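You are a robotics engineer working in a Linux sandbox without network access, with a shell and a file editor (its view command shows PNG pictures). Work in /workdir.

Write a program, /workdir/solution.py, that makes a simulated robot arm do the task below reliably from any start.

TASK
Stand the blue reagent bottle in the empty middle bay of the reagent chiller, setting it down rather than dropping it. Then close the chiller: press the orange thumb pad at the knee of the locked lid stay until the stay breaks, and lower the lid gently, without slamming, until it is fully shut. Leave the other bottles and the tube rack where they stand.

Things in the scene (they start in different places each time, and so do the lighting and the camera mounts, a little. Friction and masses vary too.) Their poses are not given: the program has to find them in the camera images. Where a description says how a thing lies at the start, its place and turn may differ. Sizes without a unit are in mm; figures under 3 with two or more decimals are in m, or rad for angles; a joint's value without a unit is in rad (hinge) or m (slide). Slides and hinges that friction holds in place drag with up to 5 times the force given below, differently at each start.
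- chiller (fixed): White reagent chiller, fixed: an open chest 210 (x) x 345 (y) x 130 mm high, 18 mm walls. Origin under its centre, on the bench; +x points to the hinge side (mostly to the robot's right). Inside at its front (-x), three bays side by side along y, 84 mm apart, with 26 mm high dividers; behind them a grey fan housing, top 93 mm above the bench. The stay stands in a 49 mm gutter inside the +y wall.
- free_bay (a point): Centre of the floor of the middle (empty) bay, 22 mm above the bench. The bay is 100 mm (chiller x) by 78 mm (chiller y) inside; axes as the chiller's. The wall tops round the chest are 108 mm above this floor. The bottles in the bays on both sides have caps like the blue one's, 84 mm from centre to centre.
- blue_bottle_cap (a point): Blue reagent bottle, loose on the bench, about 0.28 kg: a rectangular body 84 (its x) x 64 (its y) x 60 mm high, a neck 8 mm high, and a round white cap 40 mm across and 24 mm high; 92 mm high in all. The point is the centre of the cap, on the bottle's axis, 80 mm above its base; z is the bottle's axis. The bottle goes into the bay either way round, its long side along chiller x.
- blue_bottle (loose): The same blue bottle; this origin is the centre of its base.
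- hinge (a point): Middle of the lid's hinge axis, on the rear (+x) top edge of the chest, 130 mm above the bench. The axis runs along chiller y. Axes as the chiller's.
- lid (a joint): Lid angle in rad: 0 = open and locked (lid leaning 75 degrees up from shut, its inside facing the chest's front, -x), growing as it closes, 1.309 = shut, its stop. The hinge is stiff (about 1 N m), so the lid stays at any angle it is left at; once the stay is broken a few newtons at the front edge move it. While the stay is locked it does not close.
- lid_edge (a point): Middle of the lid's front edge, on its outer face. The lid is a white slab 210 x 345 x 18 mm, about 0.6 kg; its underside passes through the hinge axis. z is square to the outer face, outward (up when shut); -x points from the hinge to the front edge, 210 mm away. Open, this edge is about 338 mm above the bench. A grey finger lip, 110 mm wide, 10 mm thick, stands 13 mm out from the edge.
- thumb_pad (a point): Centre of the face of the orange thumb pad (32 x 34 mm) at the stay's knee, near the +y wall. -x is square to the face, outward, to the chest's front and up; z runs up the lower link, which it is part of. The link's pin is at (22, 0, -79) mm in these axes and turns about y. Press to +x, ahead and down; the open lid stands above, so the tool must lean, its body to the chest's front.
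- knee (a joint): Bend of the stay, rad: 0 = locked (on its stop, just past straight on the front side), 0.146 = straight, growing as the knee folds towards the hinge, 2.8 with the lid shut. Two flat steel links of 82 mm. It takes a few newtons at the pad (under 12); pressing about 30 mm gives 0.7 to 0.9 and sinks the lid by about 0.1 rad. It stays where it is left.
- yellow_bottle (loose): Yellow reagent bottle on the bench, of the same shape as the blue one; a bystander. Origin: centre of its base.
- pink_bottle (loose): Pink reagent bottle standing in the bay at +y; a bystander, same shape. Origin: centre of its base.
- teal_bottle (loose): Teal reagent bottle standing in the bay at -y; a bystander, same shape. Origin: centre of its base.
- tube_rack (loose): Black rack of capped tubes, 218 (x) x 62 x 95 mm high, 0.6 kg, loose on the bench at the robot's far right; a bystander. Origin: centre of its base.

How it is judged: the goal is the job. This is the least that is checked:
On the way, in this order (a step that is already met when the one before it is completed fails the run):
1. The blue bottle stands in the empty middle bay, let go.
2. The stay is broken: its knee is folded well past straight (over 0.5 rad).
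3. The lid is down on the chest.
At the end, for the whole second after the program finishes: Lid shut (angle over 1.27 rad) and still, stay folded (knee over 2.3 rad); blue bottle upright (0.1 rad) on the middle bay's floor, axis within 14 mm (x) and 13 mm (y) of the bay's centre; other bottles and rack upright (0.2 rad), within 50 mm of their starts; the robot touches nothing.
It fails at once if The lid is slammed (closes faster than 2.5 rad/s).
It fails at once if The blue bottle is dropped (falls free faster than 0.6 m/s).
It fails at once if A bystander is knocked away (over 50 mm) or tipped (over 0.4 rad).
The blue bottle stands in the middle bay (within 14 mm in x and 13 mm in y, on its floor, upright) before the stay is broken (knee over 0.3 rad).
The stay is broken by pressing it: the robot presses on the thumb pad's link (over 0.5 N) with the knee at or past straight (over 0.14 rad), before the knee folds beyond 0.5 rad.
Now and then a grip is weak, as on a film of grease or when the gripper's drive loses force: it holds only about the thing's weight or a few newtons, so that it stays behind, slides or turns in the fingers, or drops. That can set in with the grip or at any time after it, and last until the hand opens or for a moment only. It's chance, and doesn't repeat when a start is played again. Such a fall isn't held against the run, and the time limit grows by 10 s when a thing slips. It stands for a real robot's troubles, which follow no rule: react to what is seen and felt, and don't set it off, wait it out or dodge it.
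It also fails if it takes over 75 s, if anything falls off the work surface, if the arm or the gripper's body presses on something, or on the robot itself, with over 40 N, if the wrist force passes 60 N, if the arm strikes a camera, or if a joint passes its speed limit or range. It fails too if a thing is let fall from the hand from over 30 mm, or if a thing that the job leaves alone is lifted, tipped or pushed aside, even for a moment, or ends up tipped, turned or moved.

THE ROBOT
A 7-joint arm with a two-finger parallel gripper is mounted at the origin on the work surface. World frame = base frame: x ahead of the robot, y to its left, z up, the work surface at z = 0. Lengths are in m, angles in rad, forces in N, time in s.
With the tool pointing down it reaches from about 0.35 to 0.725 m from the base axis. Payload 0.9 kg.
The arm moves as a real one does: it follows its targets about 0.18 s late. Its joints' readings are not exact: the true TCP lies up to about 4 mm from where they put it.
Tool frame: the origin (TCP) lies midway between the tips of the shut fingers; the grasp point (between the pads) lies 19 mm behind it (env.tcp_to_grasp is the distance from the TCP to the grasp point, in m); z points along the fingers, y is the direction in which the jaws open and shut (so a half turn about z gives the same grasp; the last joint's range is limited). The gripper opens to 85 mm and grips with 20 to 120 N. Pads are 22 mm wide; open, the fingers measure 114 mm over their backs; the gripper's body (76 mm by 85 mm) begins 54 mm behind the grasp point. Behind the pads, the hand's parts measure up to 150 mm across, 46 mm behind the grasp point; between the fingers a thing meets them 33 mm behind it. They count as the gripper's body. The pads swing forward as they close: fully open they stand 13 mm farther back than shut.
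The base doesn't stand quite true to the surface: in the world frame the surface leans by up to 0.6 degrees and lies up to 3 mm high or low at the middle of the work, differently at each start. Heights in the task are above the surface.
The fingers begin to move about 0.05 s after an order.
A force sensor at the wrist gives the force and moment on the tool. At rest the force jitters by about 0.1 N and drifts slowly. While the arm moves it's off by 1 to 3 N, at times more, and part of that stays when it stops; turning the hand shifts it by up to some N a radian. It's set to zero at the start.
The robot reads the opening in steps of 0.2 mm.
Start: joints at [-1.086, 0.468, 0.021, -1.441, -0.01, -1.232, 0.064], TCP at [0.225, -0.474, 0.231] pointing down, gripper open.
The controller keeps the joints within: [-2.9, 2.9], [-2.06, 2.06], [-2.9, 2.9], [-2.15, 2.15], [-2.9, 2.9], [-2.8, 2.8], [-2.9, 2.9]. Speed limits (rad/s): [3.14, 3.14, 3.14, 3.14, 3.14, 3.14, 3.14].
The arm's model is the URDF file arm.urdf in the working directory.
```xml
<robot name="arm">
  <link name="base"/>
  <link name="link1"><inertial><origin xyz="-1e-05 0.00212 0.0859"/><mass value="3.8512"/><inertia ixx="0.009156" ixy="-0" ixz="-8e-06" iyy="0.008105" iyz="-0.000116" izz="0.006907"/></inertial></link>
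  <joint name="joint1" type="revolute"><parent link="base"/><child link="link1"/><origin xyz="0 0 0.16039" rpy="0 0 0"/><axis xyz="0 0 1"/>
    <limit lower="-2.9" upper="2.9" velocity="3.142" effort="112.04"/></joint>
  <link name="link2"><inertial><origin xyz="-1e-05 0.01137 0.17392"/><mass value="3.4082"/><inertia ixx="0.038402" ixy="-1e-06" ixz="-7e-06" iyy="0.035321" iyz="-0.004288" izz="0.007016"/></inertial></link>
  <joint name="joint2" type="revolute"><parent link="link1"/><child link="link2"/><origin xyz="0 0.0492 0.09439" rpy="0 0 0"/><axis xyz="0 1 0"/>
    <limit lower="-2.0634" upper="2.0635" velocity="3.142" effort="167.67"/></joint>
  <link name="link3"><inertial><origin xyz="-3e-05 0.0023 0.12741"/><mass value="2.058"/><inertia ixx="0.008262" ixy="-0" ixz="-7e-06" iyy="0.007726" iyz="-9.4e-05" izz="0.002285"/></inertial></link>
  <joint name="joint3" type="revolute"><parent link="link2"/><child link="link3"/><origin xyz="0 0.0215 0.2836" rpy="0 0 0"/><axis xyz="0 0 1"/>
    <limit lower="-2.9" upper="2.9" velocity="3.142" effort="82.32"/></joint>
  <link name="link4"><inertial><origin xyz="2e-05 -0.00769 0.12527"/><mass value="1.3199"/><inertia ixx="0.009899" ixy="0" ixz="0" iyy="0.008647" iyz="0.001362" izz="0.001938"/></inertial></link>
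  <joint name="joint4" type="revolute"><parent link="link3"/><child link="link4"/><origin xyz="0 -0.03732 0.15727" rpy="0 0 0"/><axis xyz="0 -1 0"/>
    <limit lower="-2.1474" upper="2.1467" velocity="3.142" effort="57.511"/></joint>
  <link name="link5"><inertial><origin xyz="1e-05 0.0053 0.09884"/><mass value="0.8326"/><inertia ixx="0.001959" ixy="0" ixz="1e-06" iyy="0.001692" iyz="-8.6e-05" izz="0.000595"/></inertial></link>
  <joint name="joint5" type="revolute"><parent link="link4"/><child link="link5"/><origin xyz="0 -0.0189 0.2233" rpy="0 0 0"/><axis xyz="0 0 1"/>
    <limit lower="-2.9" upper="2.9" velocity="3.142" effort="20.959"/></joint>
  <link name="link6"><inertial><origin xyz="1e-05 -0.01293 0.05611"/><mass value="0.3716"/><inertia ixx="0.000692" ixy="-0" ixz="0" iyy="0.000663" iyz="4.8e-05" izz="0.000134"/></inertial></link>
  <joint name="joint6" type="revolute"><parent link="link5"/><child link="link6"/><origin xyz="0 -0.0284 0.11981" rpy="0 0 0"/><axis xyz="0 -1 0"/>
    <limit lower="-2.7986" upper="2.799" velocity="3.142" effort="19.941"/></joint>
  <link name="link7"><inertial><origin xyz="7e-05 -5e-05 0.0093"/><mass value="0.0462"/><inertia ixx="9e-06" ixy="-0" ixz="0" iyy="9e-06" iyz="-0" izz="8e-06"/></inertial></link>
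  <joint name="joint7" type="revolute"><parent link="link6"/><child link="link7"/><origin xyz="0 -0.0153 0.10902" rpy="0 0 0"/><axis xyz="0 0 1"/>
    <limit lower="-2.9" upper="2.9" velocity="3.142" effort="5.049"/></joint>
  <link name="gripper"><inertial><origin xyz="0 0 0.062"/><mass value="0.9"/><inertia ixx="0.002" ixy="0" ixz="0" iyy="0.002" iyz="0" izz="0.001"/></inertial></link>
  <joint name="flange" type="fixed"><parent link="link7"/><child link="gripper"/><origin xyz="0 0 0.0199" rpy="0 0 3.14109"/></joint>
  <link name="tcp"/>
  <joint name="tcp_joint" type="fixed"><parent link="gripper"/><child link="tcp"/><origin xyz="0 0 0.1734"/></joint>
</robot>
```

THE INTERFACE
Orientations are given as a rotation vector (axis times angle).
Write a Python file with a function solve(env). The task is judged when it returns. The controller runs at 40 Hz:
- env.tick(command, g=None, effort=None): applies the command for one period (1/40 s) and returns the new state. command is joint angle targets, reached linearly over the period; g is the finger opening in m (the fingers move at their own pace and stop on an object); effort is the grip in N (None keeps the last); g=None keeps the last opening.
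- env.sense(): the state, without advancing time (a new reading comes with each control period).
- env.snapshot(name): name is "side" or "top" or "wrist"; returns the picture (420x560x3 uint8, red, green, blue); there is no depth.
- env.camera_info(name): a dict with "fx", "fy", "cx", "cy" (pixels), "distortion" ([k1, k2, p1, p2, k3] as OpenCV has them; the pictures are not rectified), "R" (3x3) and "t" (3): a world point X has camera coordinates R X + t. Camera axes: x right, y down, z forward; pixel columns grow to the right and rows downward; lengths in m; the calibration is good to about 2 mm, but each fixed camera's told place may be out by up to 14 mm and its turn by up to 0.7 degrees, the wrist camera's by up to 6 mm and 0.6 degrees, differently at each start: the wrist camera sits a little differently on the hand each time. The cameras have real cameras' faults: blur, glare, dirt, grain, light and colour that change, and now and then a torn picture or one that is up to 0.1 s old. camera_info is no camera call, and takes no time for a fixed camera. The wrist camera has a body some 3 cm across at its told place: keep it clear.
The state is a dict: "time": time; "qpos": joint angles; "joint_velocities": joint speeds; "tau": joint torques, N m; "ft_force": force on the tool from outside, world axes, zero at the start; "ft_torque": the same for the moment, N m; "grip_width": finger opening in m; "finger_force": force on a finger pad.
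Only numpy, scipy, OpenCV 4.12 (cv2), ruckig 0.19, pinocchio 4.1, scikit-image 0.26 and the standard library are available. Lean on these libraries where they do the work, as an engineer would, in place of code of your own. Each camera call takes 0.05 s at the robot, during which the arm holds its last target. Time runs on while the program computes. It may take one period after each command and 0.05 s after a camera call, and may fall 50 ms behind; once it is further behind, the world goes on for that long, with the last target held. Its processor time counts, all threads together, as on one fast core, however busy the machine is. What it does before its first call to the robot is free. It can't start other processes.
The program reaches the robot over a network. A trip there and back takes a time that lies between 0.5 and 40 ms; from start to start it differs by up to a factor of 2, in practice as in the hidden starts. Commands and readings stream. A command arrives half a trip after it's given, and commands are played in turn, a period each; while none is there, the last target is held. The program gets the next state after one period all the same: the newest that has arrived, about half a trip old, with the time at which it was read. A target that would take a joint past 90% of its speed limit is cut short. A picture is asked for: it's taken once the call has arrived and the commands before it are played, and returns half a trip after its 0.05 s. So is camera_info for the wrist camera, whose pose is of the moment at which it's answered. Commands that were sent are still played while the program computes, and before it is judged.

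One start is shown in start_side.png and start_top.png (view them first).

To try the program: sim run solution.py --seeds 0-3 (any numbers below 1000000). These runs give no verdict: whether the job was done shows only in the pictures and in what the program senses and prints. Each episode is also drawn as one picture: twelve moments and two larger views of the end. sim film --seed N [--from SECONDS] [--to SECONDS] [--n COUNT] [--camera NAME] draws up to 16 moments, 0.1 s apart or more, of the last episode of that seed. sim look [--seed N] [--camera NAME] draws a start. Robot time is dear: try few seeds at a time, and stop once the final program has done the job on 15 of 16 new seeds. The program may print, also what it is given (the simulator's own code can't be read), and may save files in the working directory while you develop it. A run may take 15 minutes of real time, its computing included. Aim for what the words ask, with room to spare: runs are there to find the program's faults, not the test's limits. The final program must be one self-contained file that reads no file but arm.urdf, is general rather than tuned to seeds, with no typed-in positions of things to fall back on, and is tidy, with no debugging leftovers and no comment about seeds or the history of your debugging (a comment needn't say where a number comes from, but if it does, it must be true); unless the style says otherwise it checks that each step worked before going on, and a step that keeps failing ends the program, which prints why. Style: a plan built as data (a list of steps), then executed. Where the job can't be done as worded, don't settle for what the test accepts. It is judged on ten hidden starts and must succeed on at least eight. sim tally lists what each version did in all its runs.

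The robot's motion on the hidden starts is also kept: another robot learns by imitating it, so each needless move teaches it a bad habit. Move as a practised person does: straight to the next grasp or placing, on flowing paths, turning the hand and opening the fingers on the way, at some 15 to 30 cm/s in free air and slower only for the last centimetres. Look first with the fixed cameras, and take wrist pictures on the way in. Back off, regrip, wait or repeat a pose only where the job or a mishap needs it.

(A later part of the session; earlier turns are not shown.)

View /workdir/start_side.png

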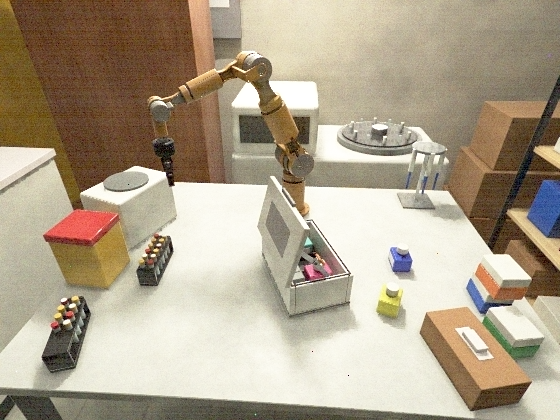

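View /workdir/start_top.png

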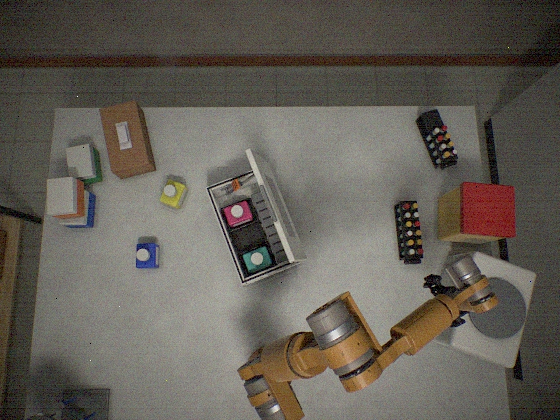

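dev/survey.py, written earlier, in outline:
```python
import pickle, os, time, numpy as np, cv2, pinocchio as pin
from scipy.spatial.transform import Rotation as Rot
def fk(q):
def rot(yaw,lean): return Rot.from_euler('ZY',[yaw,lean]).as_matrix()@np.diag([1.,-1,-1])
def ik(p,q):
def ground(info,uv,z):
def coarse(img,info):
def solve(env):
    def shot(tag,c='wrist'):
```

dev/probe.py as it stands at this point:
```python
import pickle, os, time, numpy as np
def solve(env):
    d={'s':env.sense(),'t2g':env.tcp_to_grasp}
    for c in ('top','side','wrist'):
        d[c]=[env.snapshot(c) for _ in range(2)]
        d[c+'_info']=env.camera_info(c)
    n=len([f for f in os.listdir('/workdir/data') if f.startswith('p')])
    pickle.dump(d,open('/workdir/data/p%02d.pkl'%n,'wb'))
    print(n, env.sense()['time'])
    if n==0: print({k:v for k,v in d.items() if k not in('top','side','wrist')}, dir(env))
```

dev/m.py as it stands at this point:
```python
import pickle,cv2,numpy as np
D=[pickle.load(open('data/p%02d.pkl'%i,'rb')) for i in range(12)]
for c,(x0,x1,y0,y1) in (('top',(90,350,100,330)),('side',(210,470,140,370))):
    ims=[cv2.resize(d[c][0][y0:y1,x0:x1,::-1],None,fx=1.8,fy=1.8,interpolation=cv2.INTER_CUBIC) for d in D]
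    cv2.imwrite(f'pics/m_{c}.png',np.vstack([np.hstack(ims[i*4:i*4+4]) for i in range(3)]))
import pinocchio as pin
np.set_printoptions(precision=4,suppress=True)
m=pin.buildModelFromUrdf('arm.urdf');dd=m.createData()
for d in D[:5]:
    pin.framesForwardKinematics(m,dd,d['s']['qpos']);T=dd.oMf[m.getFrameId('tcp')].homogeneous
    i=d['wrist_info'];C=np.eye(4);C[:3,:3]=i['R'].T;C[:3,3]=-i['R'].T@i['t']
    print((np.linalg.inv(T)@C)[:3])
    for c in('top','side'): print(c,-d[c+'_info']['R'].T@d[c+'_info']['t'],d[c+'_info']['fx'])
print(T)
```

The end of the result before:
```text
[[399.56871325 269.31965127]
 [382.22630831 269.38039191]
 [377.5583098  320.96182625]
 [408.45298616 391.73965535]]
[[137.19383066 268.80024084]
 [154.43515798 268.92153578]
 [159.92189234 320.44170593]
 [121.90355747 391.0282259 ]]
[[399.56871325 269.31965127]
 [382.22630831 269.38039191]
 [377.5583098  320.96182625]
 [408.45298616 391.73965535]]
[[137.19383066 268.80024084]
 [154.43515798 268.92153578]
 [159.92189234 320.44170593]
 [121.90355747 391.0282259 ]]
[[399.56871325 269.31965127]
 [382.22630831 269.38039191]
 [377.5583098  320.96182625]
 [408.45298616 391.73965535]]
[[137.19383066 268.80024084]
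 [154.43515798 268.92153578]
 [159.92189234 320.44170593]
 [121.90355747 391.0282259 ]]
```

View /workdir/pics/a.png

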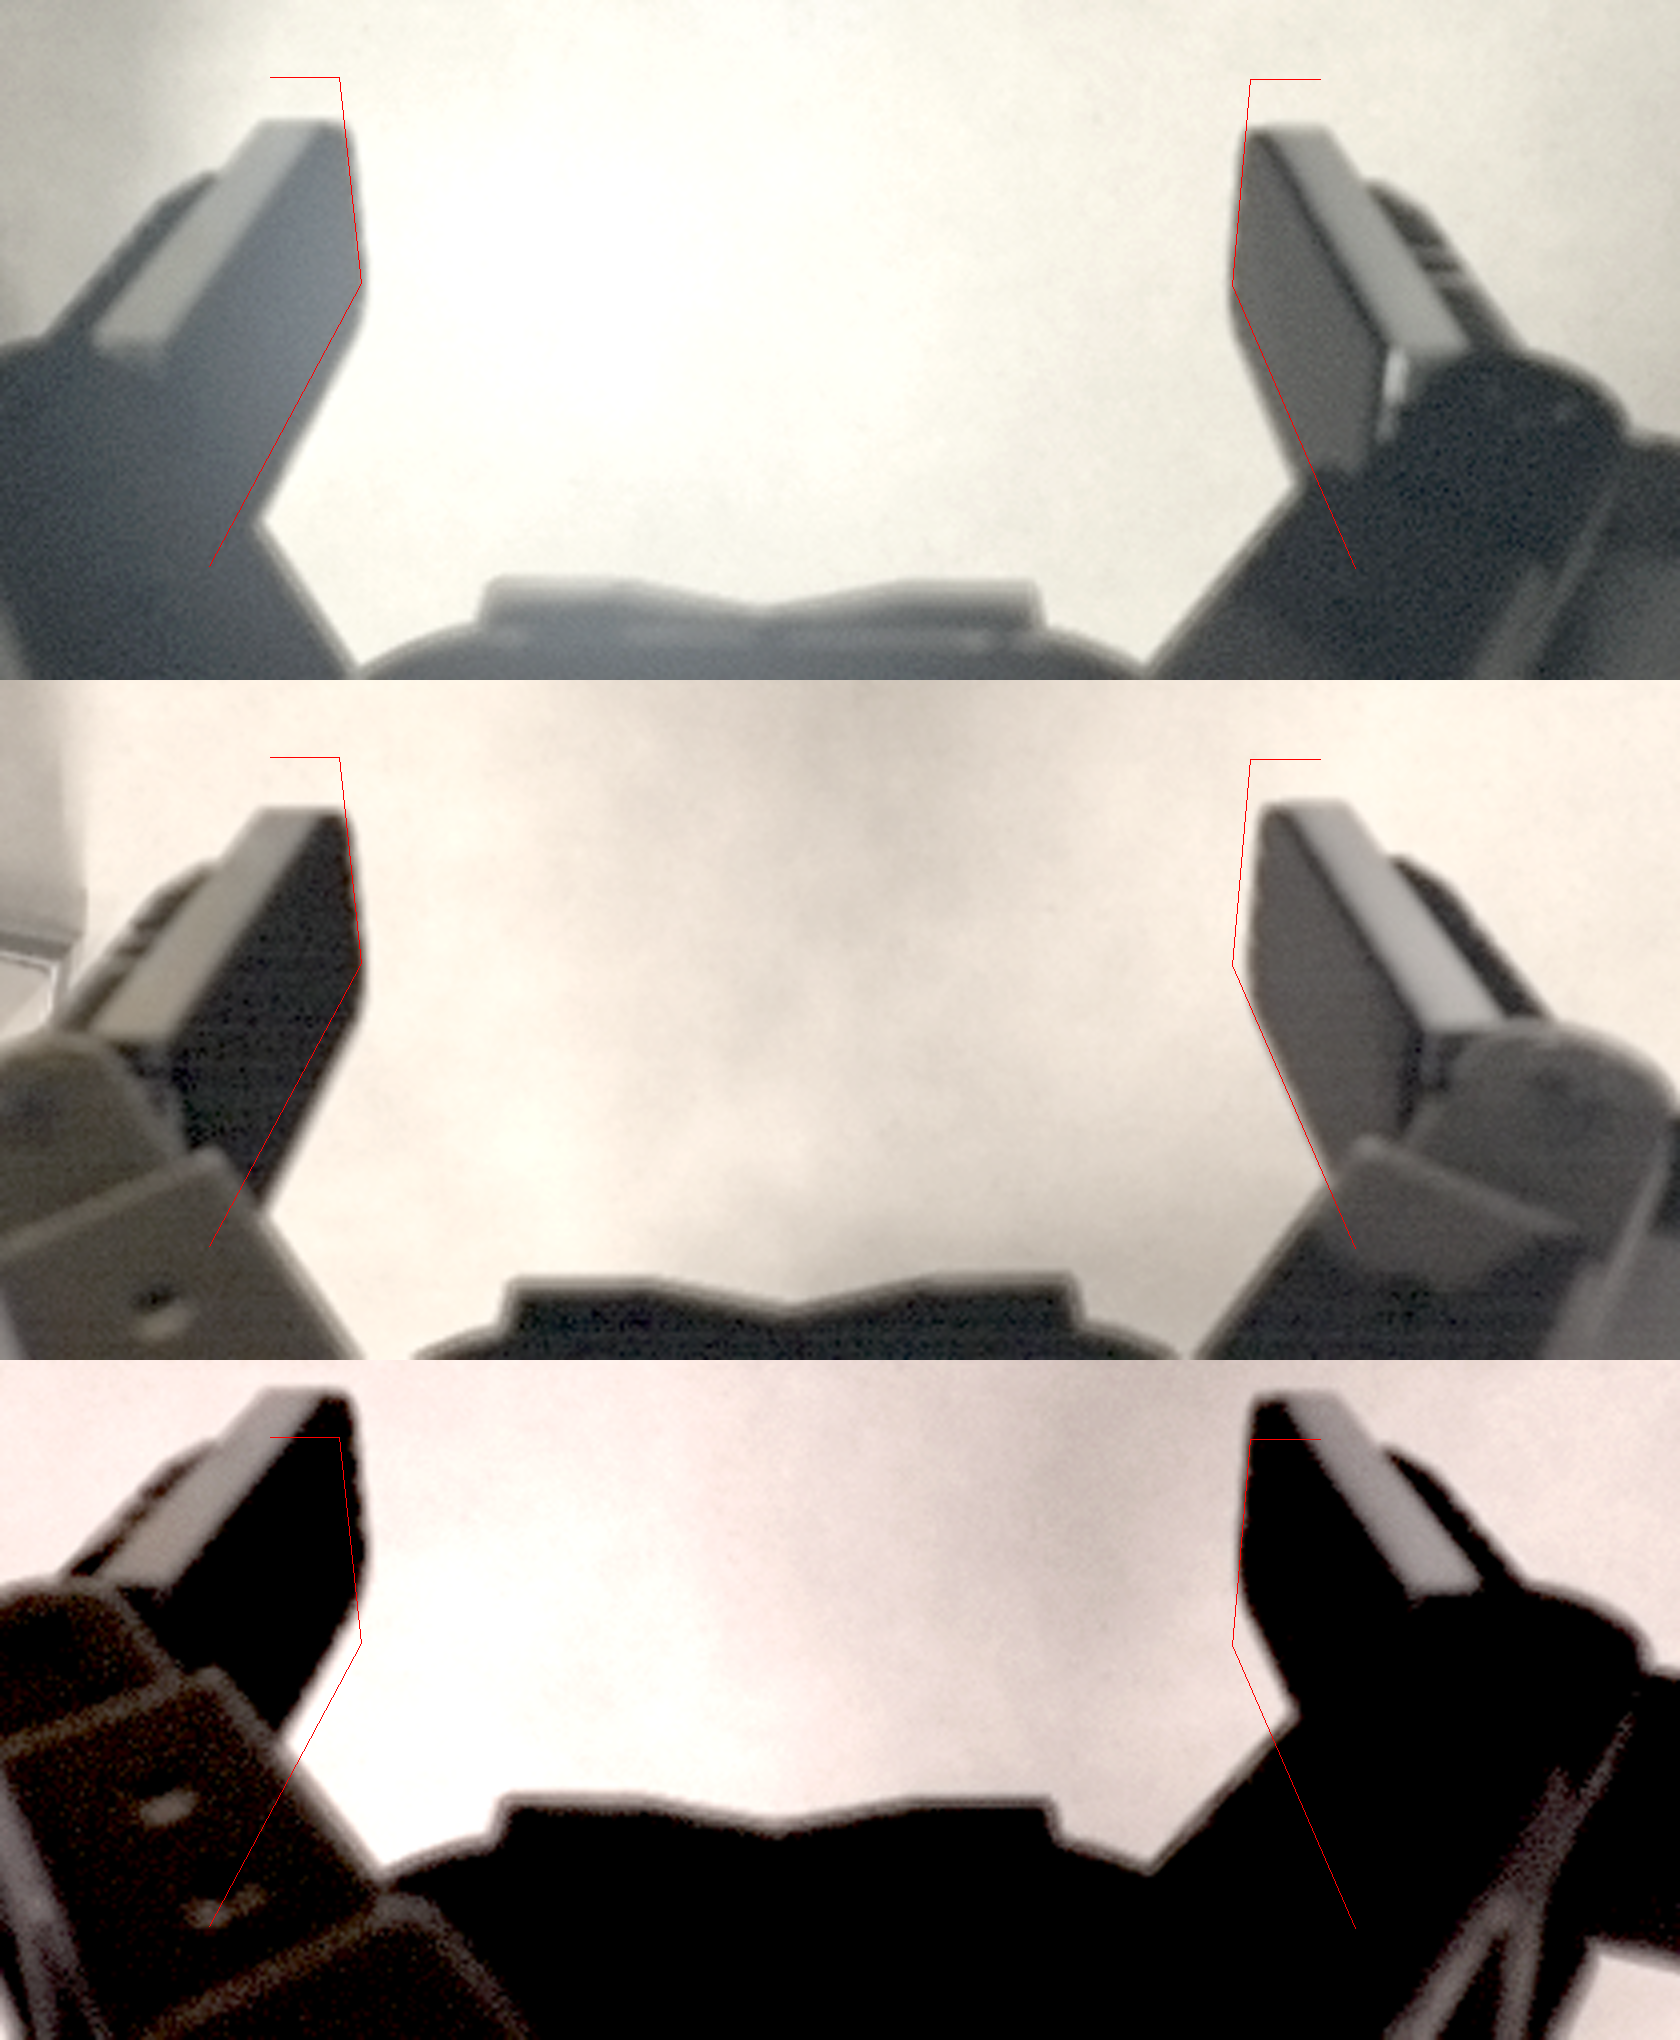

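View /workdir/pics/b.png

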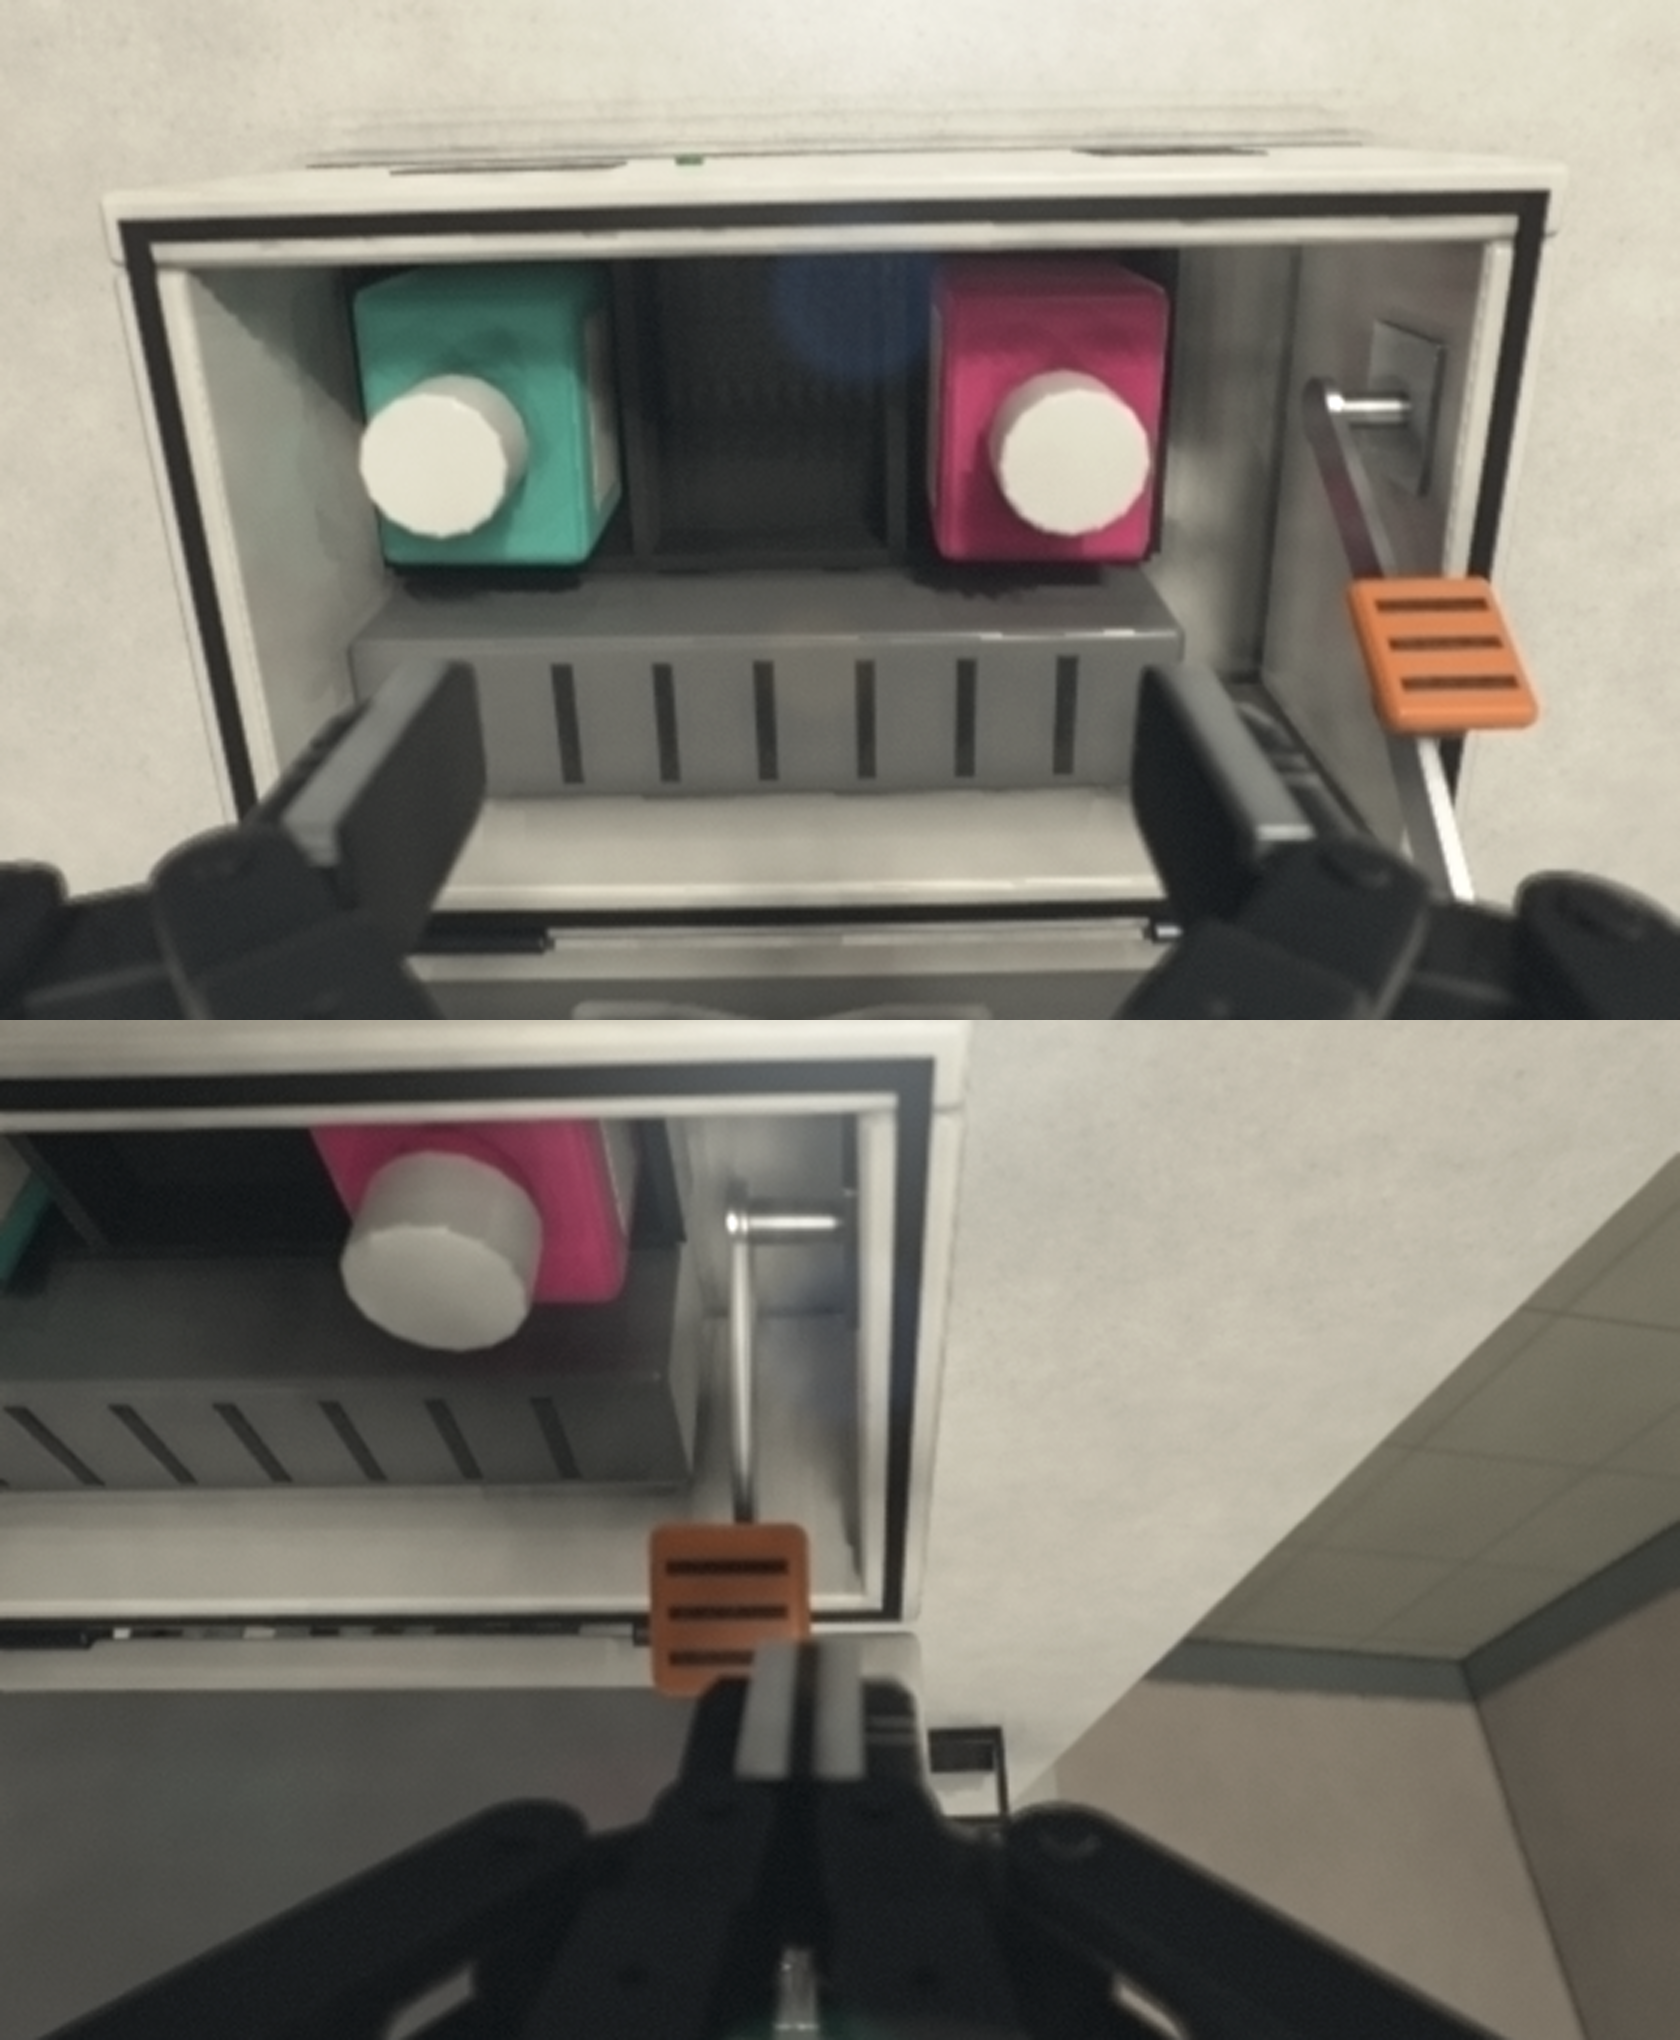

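```bash
cd /workdir; cat > dev/vis.py <<'E'
import itertools
import cv2
import numpy as np
from scipy.spatial.transform import Rotation


def frame(pose):
    """4x4 transform of a pose (x, y, z, yaw)."""
    c, s = np.cos(pose[3]), np.sin(pose[3])
    return np.array([[c, -s, 0, pose[0]], [s, c, 0, pose[1]], [0, 0, 1, pose[2]], [0, 0, 0, 1]])


def twist(v):
    T = np.eye(4)
    T[:3, :3], T[:3, 3] = cv2.Rodrigues(np.asarray(v[3:], float))[0], v[:3]
    return T


def apply(T, points):
    return np.asarray(points) @ T[:3, :3].T + T[:3, 3]


class View:
    def __init__(self, image, info, pose):
        self.info, self.pose = info, pose
        rgb = cv2.GaussianBlur(image.astype(np.float32), (0, 0), 0.7)
        few = rgb[::8, ::8].reshape(-1, 3)
        few = few[np.argsort(few.sum(1))][len(few) * 6 // 10:len(few) * 9 // 10]
        self.rgb = [c / w for c, w in zip(cv2.split(rgb), np.median(few, 0) + 1)]

    def shade(self, name):
        r, g, b = self.rgb
        if name == "dark":
            return -np.sqrt(np.minimum((r + g + b) / 3, 1.5))
        excess = {"blue": lambda: b - np.maximum(r, g), "pink": lambda: np.minimum(r - g, 3 * (b - g)),
                  "teal": lambda: np.minimum(g, b) - r, "orange": lambda: np.minimum(r - g, 3 * (g - b))}[name]()
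        return np.maximum(excess, 0) / (np.maximum(np.maximum(r, g), b) + 0.15)

    def project(self, points):
        p = (points - self.pose[:3, 3]) @ self.pose[:3, :3]
        xy = p[..., :2] / np.maximum(p[..., 2:], 0.01)
        r2 = np.minimum((xy ** 2).sum(-1, keepdims=True), 1.5)
        k1, k2, _, _, k3 = self.info["distortion"]
        i = self.info
        return xy * (1 + r2 * (k1 + r2 * (k2 + r2 * k3))) * (i["fx"], i["fy"]) + (i["cx"], i["cy"])

    def onto(self, pixels, z):
        i = self.info
        K = np.array([[i["fx"], 0, i["cx"]], [0, i["fy"], i["cy"]], [0, 0, 1]])
        xy = cv2.undistortPoints(np.array(pixels, float).reshape(-1, 1, 2), K, np.array(i["distortion"]))[:, 0]
        rays = np.c_[xy, np.ones(len(xy))] @ self.pose[:3, :3].T
        return self.pose[:3, 3] + rays * ((z - self.pose[2, 3]) / rays[:, 2:])


def sample(shade, pixels):
    uv = pixels.astype(np.float32)
    return cv2.remap(shade, uv, None, cv2.INTER_LINEAR, borderMode=cv2.BORDER_REPLICATE)


def edge(a, b, outward, n):
    """Rows of (point, tangent, outward direction)"""
    a, b = np.array(a, float), np.array(b, float)
    u = (np.arange(n)[:, None] + 0.5) / n
    return np.stack([a + u * (b - a), np.tile((b - a) / np.linalg.norm(b - a), (n, 1)), np.tile(outward, (n, 1))], 1)


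def outline(view, T, edges):
    p = edges[:, 0]
    uv, along, out = view.project(apply(T, np.stack([p, p + 1e-3 * edges[:, 1], p + 1e-3 * edges[:, 2]])))
    normal = (along - uv)[:, ::-1] * (1, -1)
    normal *= (np.sign((normal * (out - uv)).sum(1)) / (np.linalg.norm(normal, axis=1) + 1e-9))[:, None]
    return uv, normal


def search(view, shade, edges, place, guess, spans, gap):
    """Grid search"""
    uv, normal = outline(view, place(guess), edges)
    steps = np.array(list(itertools.product(*spans)))
    moved = np.stack([apply(place(guess + s), edges[:, 0]) for s in steps])
    uv = view.project(moved)
    score = np.clip(sample(shade, uv - gap * normal) - sample(shade, uv + gap * normal), -0.25, 0.25).mean(1)
    return guess + steps[np.argmax(score)]


def fit(view, shade, edges, place, guess, sigma, reaches, prior=None, contrast=0.04):
    x = np.array(guess, float)
    prior = x.copy() if prior is None else prior
    sigma = np.array(sigma)
    for reach in reaches:
        uv, normal = outline(view, place(x), edges)
        s = np.arange(-reach - 1, reach + 1.1, 0.5)
        profile = sample(shade, uv[:, None] + s[:, None] * normal[:, None])
        fall = profile[:, :-4] - profile[:, 4:]
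        k = np.clip(fall.argmax(1), 1, fall.shape[1] - 2)
        a, b, c = (fall[np.arange(len(k)), k + j] for j in (-1, 0, 1))
        offset = s[k + 2] + np.clip(0.25 * (a - c) / np.minimum(a - 2 * b + c, -1e-6), -0.5, 0.5)
        inside = (uv > 3).all(1) & (uv < np.array(shade.shape[::-1]) - 4).all(1)
        found = inside & (b > contrast) & (b >= a) & (b >= c)
        J = np.stack([((view.project(apply(place(x + d), edges[:, 0])) - uv) * normal).sum(1) / 0.01
                      for d in np.diag(0.01 * sigma)], 1)
        step = np.zeros(len(x))
        for scale in np.geomspace(reach, max(0.7, reach / 4), 5):
            w = found / (1 + ((offset - J @ step) / scale) ** 2) ** 2 / 2
            step = np.linalg.solve(J.T @ (w[:, None] * J) + np.eye(len(x)), J.T @ (w * offset) + (prior - x) / sigma)
        x += step * sigma
    return x, found & (np.abs(offset - J @ step) < 1.5), inside
E
cat > dev/geo.py <<'E'
import sys,pickle,time;sys.path.insert(0,'dev')
from vis import *
from survey import fk,coarse
np.set_printoptions(precision=4,suppress=True,linewidth=160)
def campose(i):
    T=np.eye(4);T[:3,:3]=i['R'].T;T[:3,3]=-i['R'].T@i['t'];return T
def fingers(w=.04265):
    E=[]
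    for s in(1,-1):
        E+=[edge([.011,s*(w+.001),-.013],[.011,s*(w+.0065),-.013],[1,0,0],8),
            edge([.009,s*w,-.013],[-.008,s*w,-.013],[0,-s,0],10),
            edge([-.011,s*w,-.016],[-.011,s*w,-.036],[0,-s,0],10)]
    return np.concatenate(E)
def calib(im,info,q,dbg=None):
    M=np.linalg.inv(fk(q))@campose(info);v=View(im,info,np.eye(4));sh=v.shade('dark');E=fingers()
    place=lambda x:np.linalg.inv(M@twist(x))
    g=np.arange(-.008,.0081,.001)
    x=search(v,sh,E,place,np.zeros(6),[g,g,[-.004,0,.004],[0],[0],[0]],2.5)
    x,ok,_=fit(v,sh,E,place,x,[.003]*3+[.005]*3,(5,3,2),prior=np.zeros(6))
    if dbg is not None: dbg.append(draw(im,v,place(x),E,ok))
    return x,ok.mean(),M@twist(x)
def draw(im,v,T,E,ok,k=2):
    im=im[:,:,::-1].astype(np.float32);im=np.clip(255*(im/np.percentile(im,95))**.7,0,255).astype(np.uint8)
    im=cv2.resize(im,None,fx=k,fy=k,interpolation=cv2.INTER_CUBIC)
    for p,o in zip(outline(v,T,E)[0],ok): cv2.circle(im,tuple(((p+.5)*k).astype(int)),1,(0,255,0) if o else(0,0,255),-1)
    return im
def gasket(a=.096,b=.1635,w=.0035,z=.13):
    E=[]
    for s in(1,-1):
        for d in (1,-1):
            E+=[edge([d*(a+s*w),-.155,z],[d*(a+s*w),.155,z],[d*s,0,0],24),edge([-.088,d*(b+s*w),z],[.088,d*(b+s*w),z],[0,d*s,0],14)]
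    return np.concatenate(E)
if __name__=='__main__':
    for i in range(12):
        d=pickle.load(open('data/p%02d.pkl'%i,'rb'))
        for k in(0,1):
            t=time.time();x,f,M=calib(d['wrist'][k],d['wrist_info'],d['s']['qpos']);print(i,x*1000,round(f,2),round(time.time()-t,3))
    for n in range(3):
        L=pickle.load(open(f'data/s{n}.pkl','rb'));S={s['tag']:s for s in L['shots']}
        for t in('start','blue24','blue15'):
            x,f,M=calib(S[t]['im'],S[t]['info'],S[t]['s2']['qpos']);print(t,x*1000,f)
            if t=='start':M0=M
        o=coarse(S['top']['im'],S['top']['info']);e=o['pink']-o['teal'];yaw=np.arctan2(e[1],e[0])-np.pi/2
        g=np.r_[(o['pink']+o['teal'])[:2]/2,0,yaw];g[:3]=apply(frame(g),[.037,.024,0])
        E=gasket();r=np.arange(-.03,.031,.003);dbg=[]
        for t in('top','high','bay25_mv','bay25','bay19','pad1','pad2'):
          for st in(('s0','s1','s2') if 'mv' in t else('s1',)):
            s=S[t];v=View(s['im'],s['info'],campose(s['info']) if t=='top' else fk(s[st]['qpos'])@M0);sh=v.shade('dark')
            x=search(v,sh,E,frame,g,[r,r,[0],np.arange(-.06,.061,.02)],1.5) if t in('top','high') else g
            x,ok,ins=fit(v,sh,E,frame,x,[.02,.02,.0001 if t=='top' else .02,.1],(2,2,2) if t=='top' else(8,5,3,2));print(t,st,x,ok.sum(),ins.sum())
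            if t in('top','high'):g=x
          dbg.append(draw(s['im'],v,frame(x),E,ok))
        cv2.imwrite(f'pics/g{n}.png',np.vstack([np.hstack([dbg[0],dbg[1]]),np.hstack([dbg[3],dbg[6]])]))
E
python dev/geo.py
```

View /workdir/pics/g2.png

```text
0 [ 4.6069 -2.7926  0.0476  1.1468  2.3169  1.195 ] 0.59 0.024
0 [ 4.6373 -2.874   0.0463  1.0787  1.9703  0.2827] 0.61 0.019
1 [ 0.9189 -0.6363  2.6841  0.7385  0.0721 -0.4024] 0.66 0.02
1 [ 0.947  -0.6151  2.6865  0.7898 -0.0649 -0.7862] 0.75 0.019
2 [-0.1812 -4.2931 -2.589   1.6122  0.1772 -0.7841] 0.77 0.02
2 [-0.2003 -4.2928 -2.5477  1.618   0.196  -0.8073] 0.77 0.02
3 [-0.6773 -3.2359  1.236   1.4171 -0.8685 -1.8486] 0.68 0.019
3 [-0.683  -3.2508  1.2164  1.4247 -0.8584 -1.8881] 0.68 0.018
4 [ 0.8246  2.1291 -3.936  -0.9822 -0.675  -2.9003] 0.68 0.022
4 [ 0.8503  2.1188 -3.9197 -0.9732 -0.7749 -3.0741] 0.68 0.021
5 [-0.8388 -1.8016  3.2605  1.1321 -0.0895  2.0178] 0.64 0.019
5 [-0.8551 -1.8202  3.2466  1.0974  0.0515  2.4139] 0.62 0.018
6 [-0.5551  4.3367 -0.5581 -1.6888 -0.2743 -0.8858] 0.57 0.021
6 [-0.5412  4.332  -0.5962 -1.6681 -0.2833 -0.921 ] 0.59 0.021
7 [ 2.4644 -0.3351  1.8517  0.4728  0.0982 -2.9767] 0.64 0.02
7 [ 2.4718 -0.3188  1.9016  0.5232  0.0364 -3.1017] 0.64 0.018
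8 [ 2.8451 -2.2289  0.5056  0.987   0.9555 -2.1435] 0.64 0.02
8 [ 2.8434 -2.2439  0.4909  0.975   0.9932 -2.0699] 0.64 0.02
9 [-1.4382 -0.9958  0.4755  0.5928 -0.787   0.148 ] 0.71 0.02
9 [-1.4037 -0.9653  0.5241  0.629  -1.0031 -0.4715] 0.82 0.018
10 [ 4.3033 -2.1129 -2.8587  0.809   0.6204 -4.3701] 0.68 0.021
10 [ 4.1296 -1.1684 -2.8002  0.1321  2.1431  0.9191] 0.66 0.02
11 [-0.8275 -4.2269 -2.2796  1.4439 -1.0256 -3.0119] 0.62 0.018
11 [-0.8361 -4.2768 -2.4179  1.4294 -0.9595 -2.6518] 0.59 0.017
start [-0.7066 -3.3951  0.7377  1.4121 -0.7814 -1.7444] 0.6785714285714286
blue24 [-0.7375 -3.6334 -0.3739  1.3559 -0.6599 -1.4619] 0.6785714285714286
blue15 [-0.7174 -3.6792 -0.4913  1.4192 -0.9132 -2.1884] 0.6785714285714286
top s1 [ 0.5131 -0.1343  0.     -1.4025] 96 152
high s1 [ 0.4944 -0.124   0.0015 -1.3696] 120 152
bay25_mv s0 [ 0.4944 -0.1232  0.0055 -1.3701] 98 152
bay25_mv s1 [ 0.4948 -0.1257 -0.0103 -1.3683] 96 152
bay25_mv s2 [ 0.4946 -0.1264 -0.0145 -1.3676] 95 152
bay25 s1 [ 0.4961 -0.1222  0.0009 -1.3701] 87 152
bay19 s1 [ 0.496  -0.1221  0.0008 -1.37  ] 40 106
pad1 s1 [ 0.499  -0.1261  0.0035 -1.366 ] 52 97
pad2 s1 [ 0.4977 -0.1271  0.0038 -1.3623] 53 91
start [ 4.6151 -2.8426  0.0583  1.1519  2.3726  1.5106] 0.6071428571428571
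blue24 [ 4.836  -2.5959 -1.2336  1.0467  1.138  -2.6407] 0.6964285714285714
blue15 [ 4.7257 -3.0411 -1.1423  1.1849  2.4329  2.0985] 0.6428571428571429
top s1 [ 0.5685  0.0364 -0.     -1.0223] 119 152
high s1 [ 0.5669  0.0279 -0.0011 -0.9973] 123 152
bay25_mv s0 [ 0.5667  0.029   0.0031 -0.9976] 110 152
bay25_mv s1 [ 0.5681  0.0265 -0.0129 -0.9972] 109 152
bay25_mv s2 [ 0.5681  0.0257 -0.0171 -0.9972] 109 152
bay25 s1 [ 0.5666  0.0291 -0.0016 -0.9988] 96 152
bay19 s1 [ 0.5471  0.0111 -0.0358 -1.0074] 72 151
pad1 s1 [ 0.5696  0.0266  0.0011 -1.0018] 44 102
pad2 s1 [ 0.5692  0.0253 -0.0002 -0.9922] 70 98
start [-0.2012 -4.286  -2.6413  1.6041  0.1418 -1.0108] 0.7678571428571429
blue24 [-0.1402 -4.2579 -2.8693  1.5712  0.2572 -0.7071] 0.7678571428571429
blue15 [-0.1834 -4.3526 -2.7249  1.6409  0.2212 -0.9539] 0.8035714285714286
top s1 [ 0.5463 -0.1038  0.     -1.366 ] 102 152
high s1 [ 0.5256 -0.0938 -0.0024 -1.3572] 117 152
bay25_mv s0 [ 0.5253 -0.0932 -0.0002 -1.3581] 101 152
bay25_mv s1 [ 0.5256 -0.0961 -0.0165 -1.3579] 102 152
bay25_mv s2 [ 0.5255 -0.0964 -0.0185 -1.3584] 101 152
bay25 s1 [ 0.5253 -0.0914 -0.0013 -1.3576] 97 152
bay19 s1 [ 0.526  -0.0913 -0.001  -1.3571] 44 114
pad1 s1 [ 0.5277 -0.0957 -0.0021 -1.3588] 48 97
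pad2 s1 [ 0.5264 -0.0973 -0.0021 -1.3524] 67 91
```

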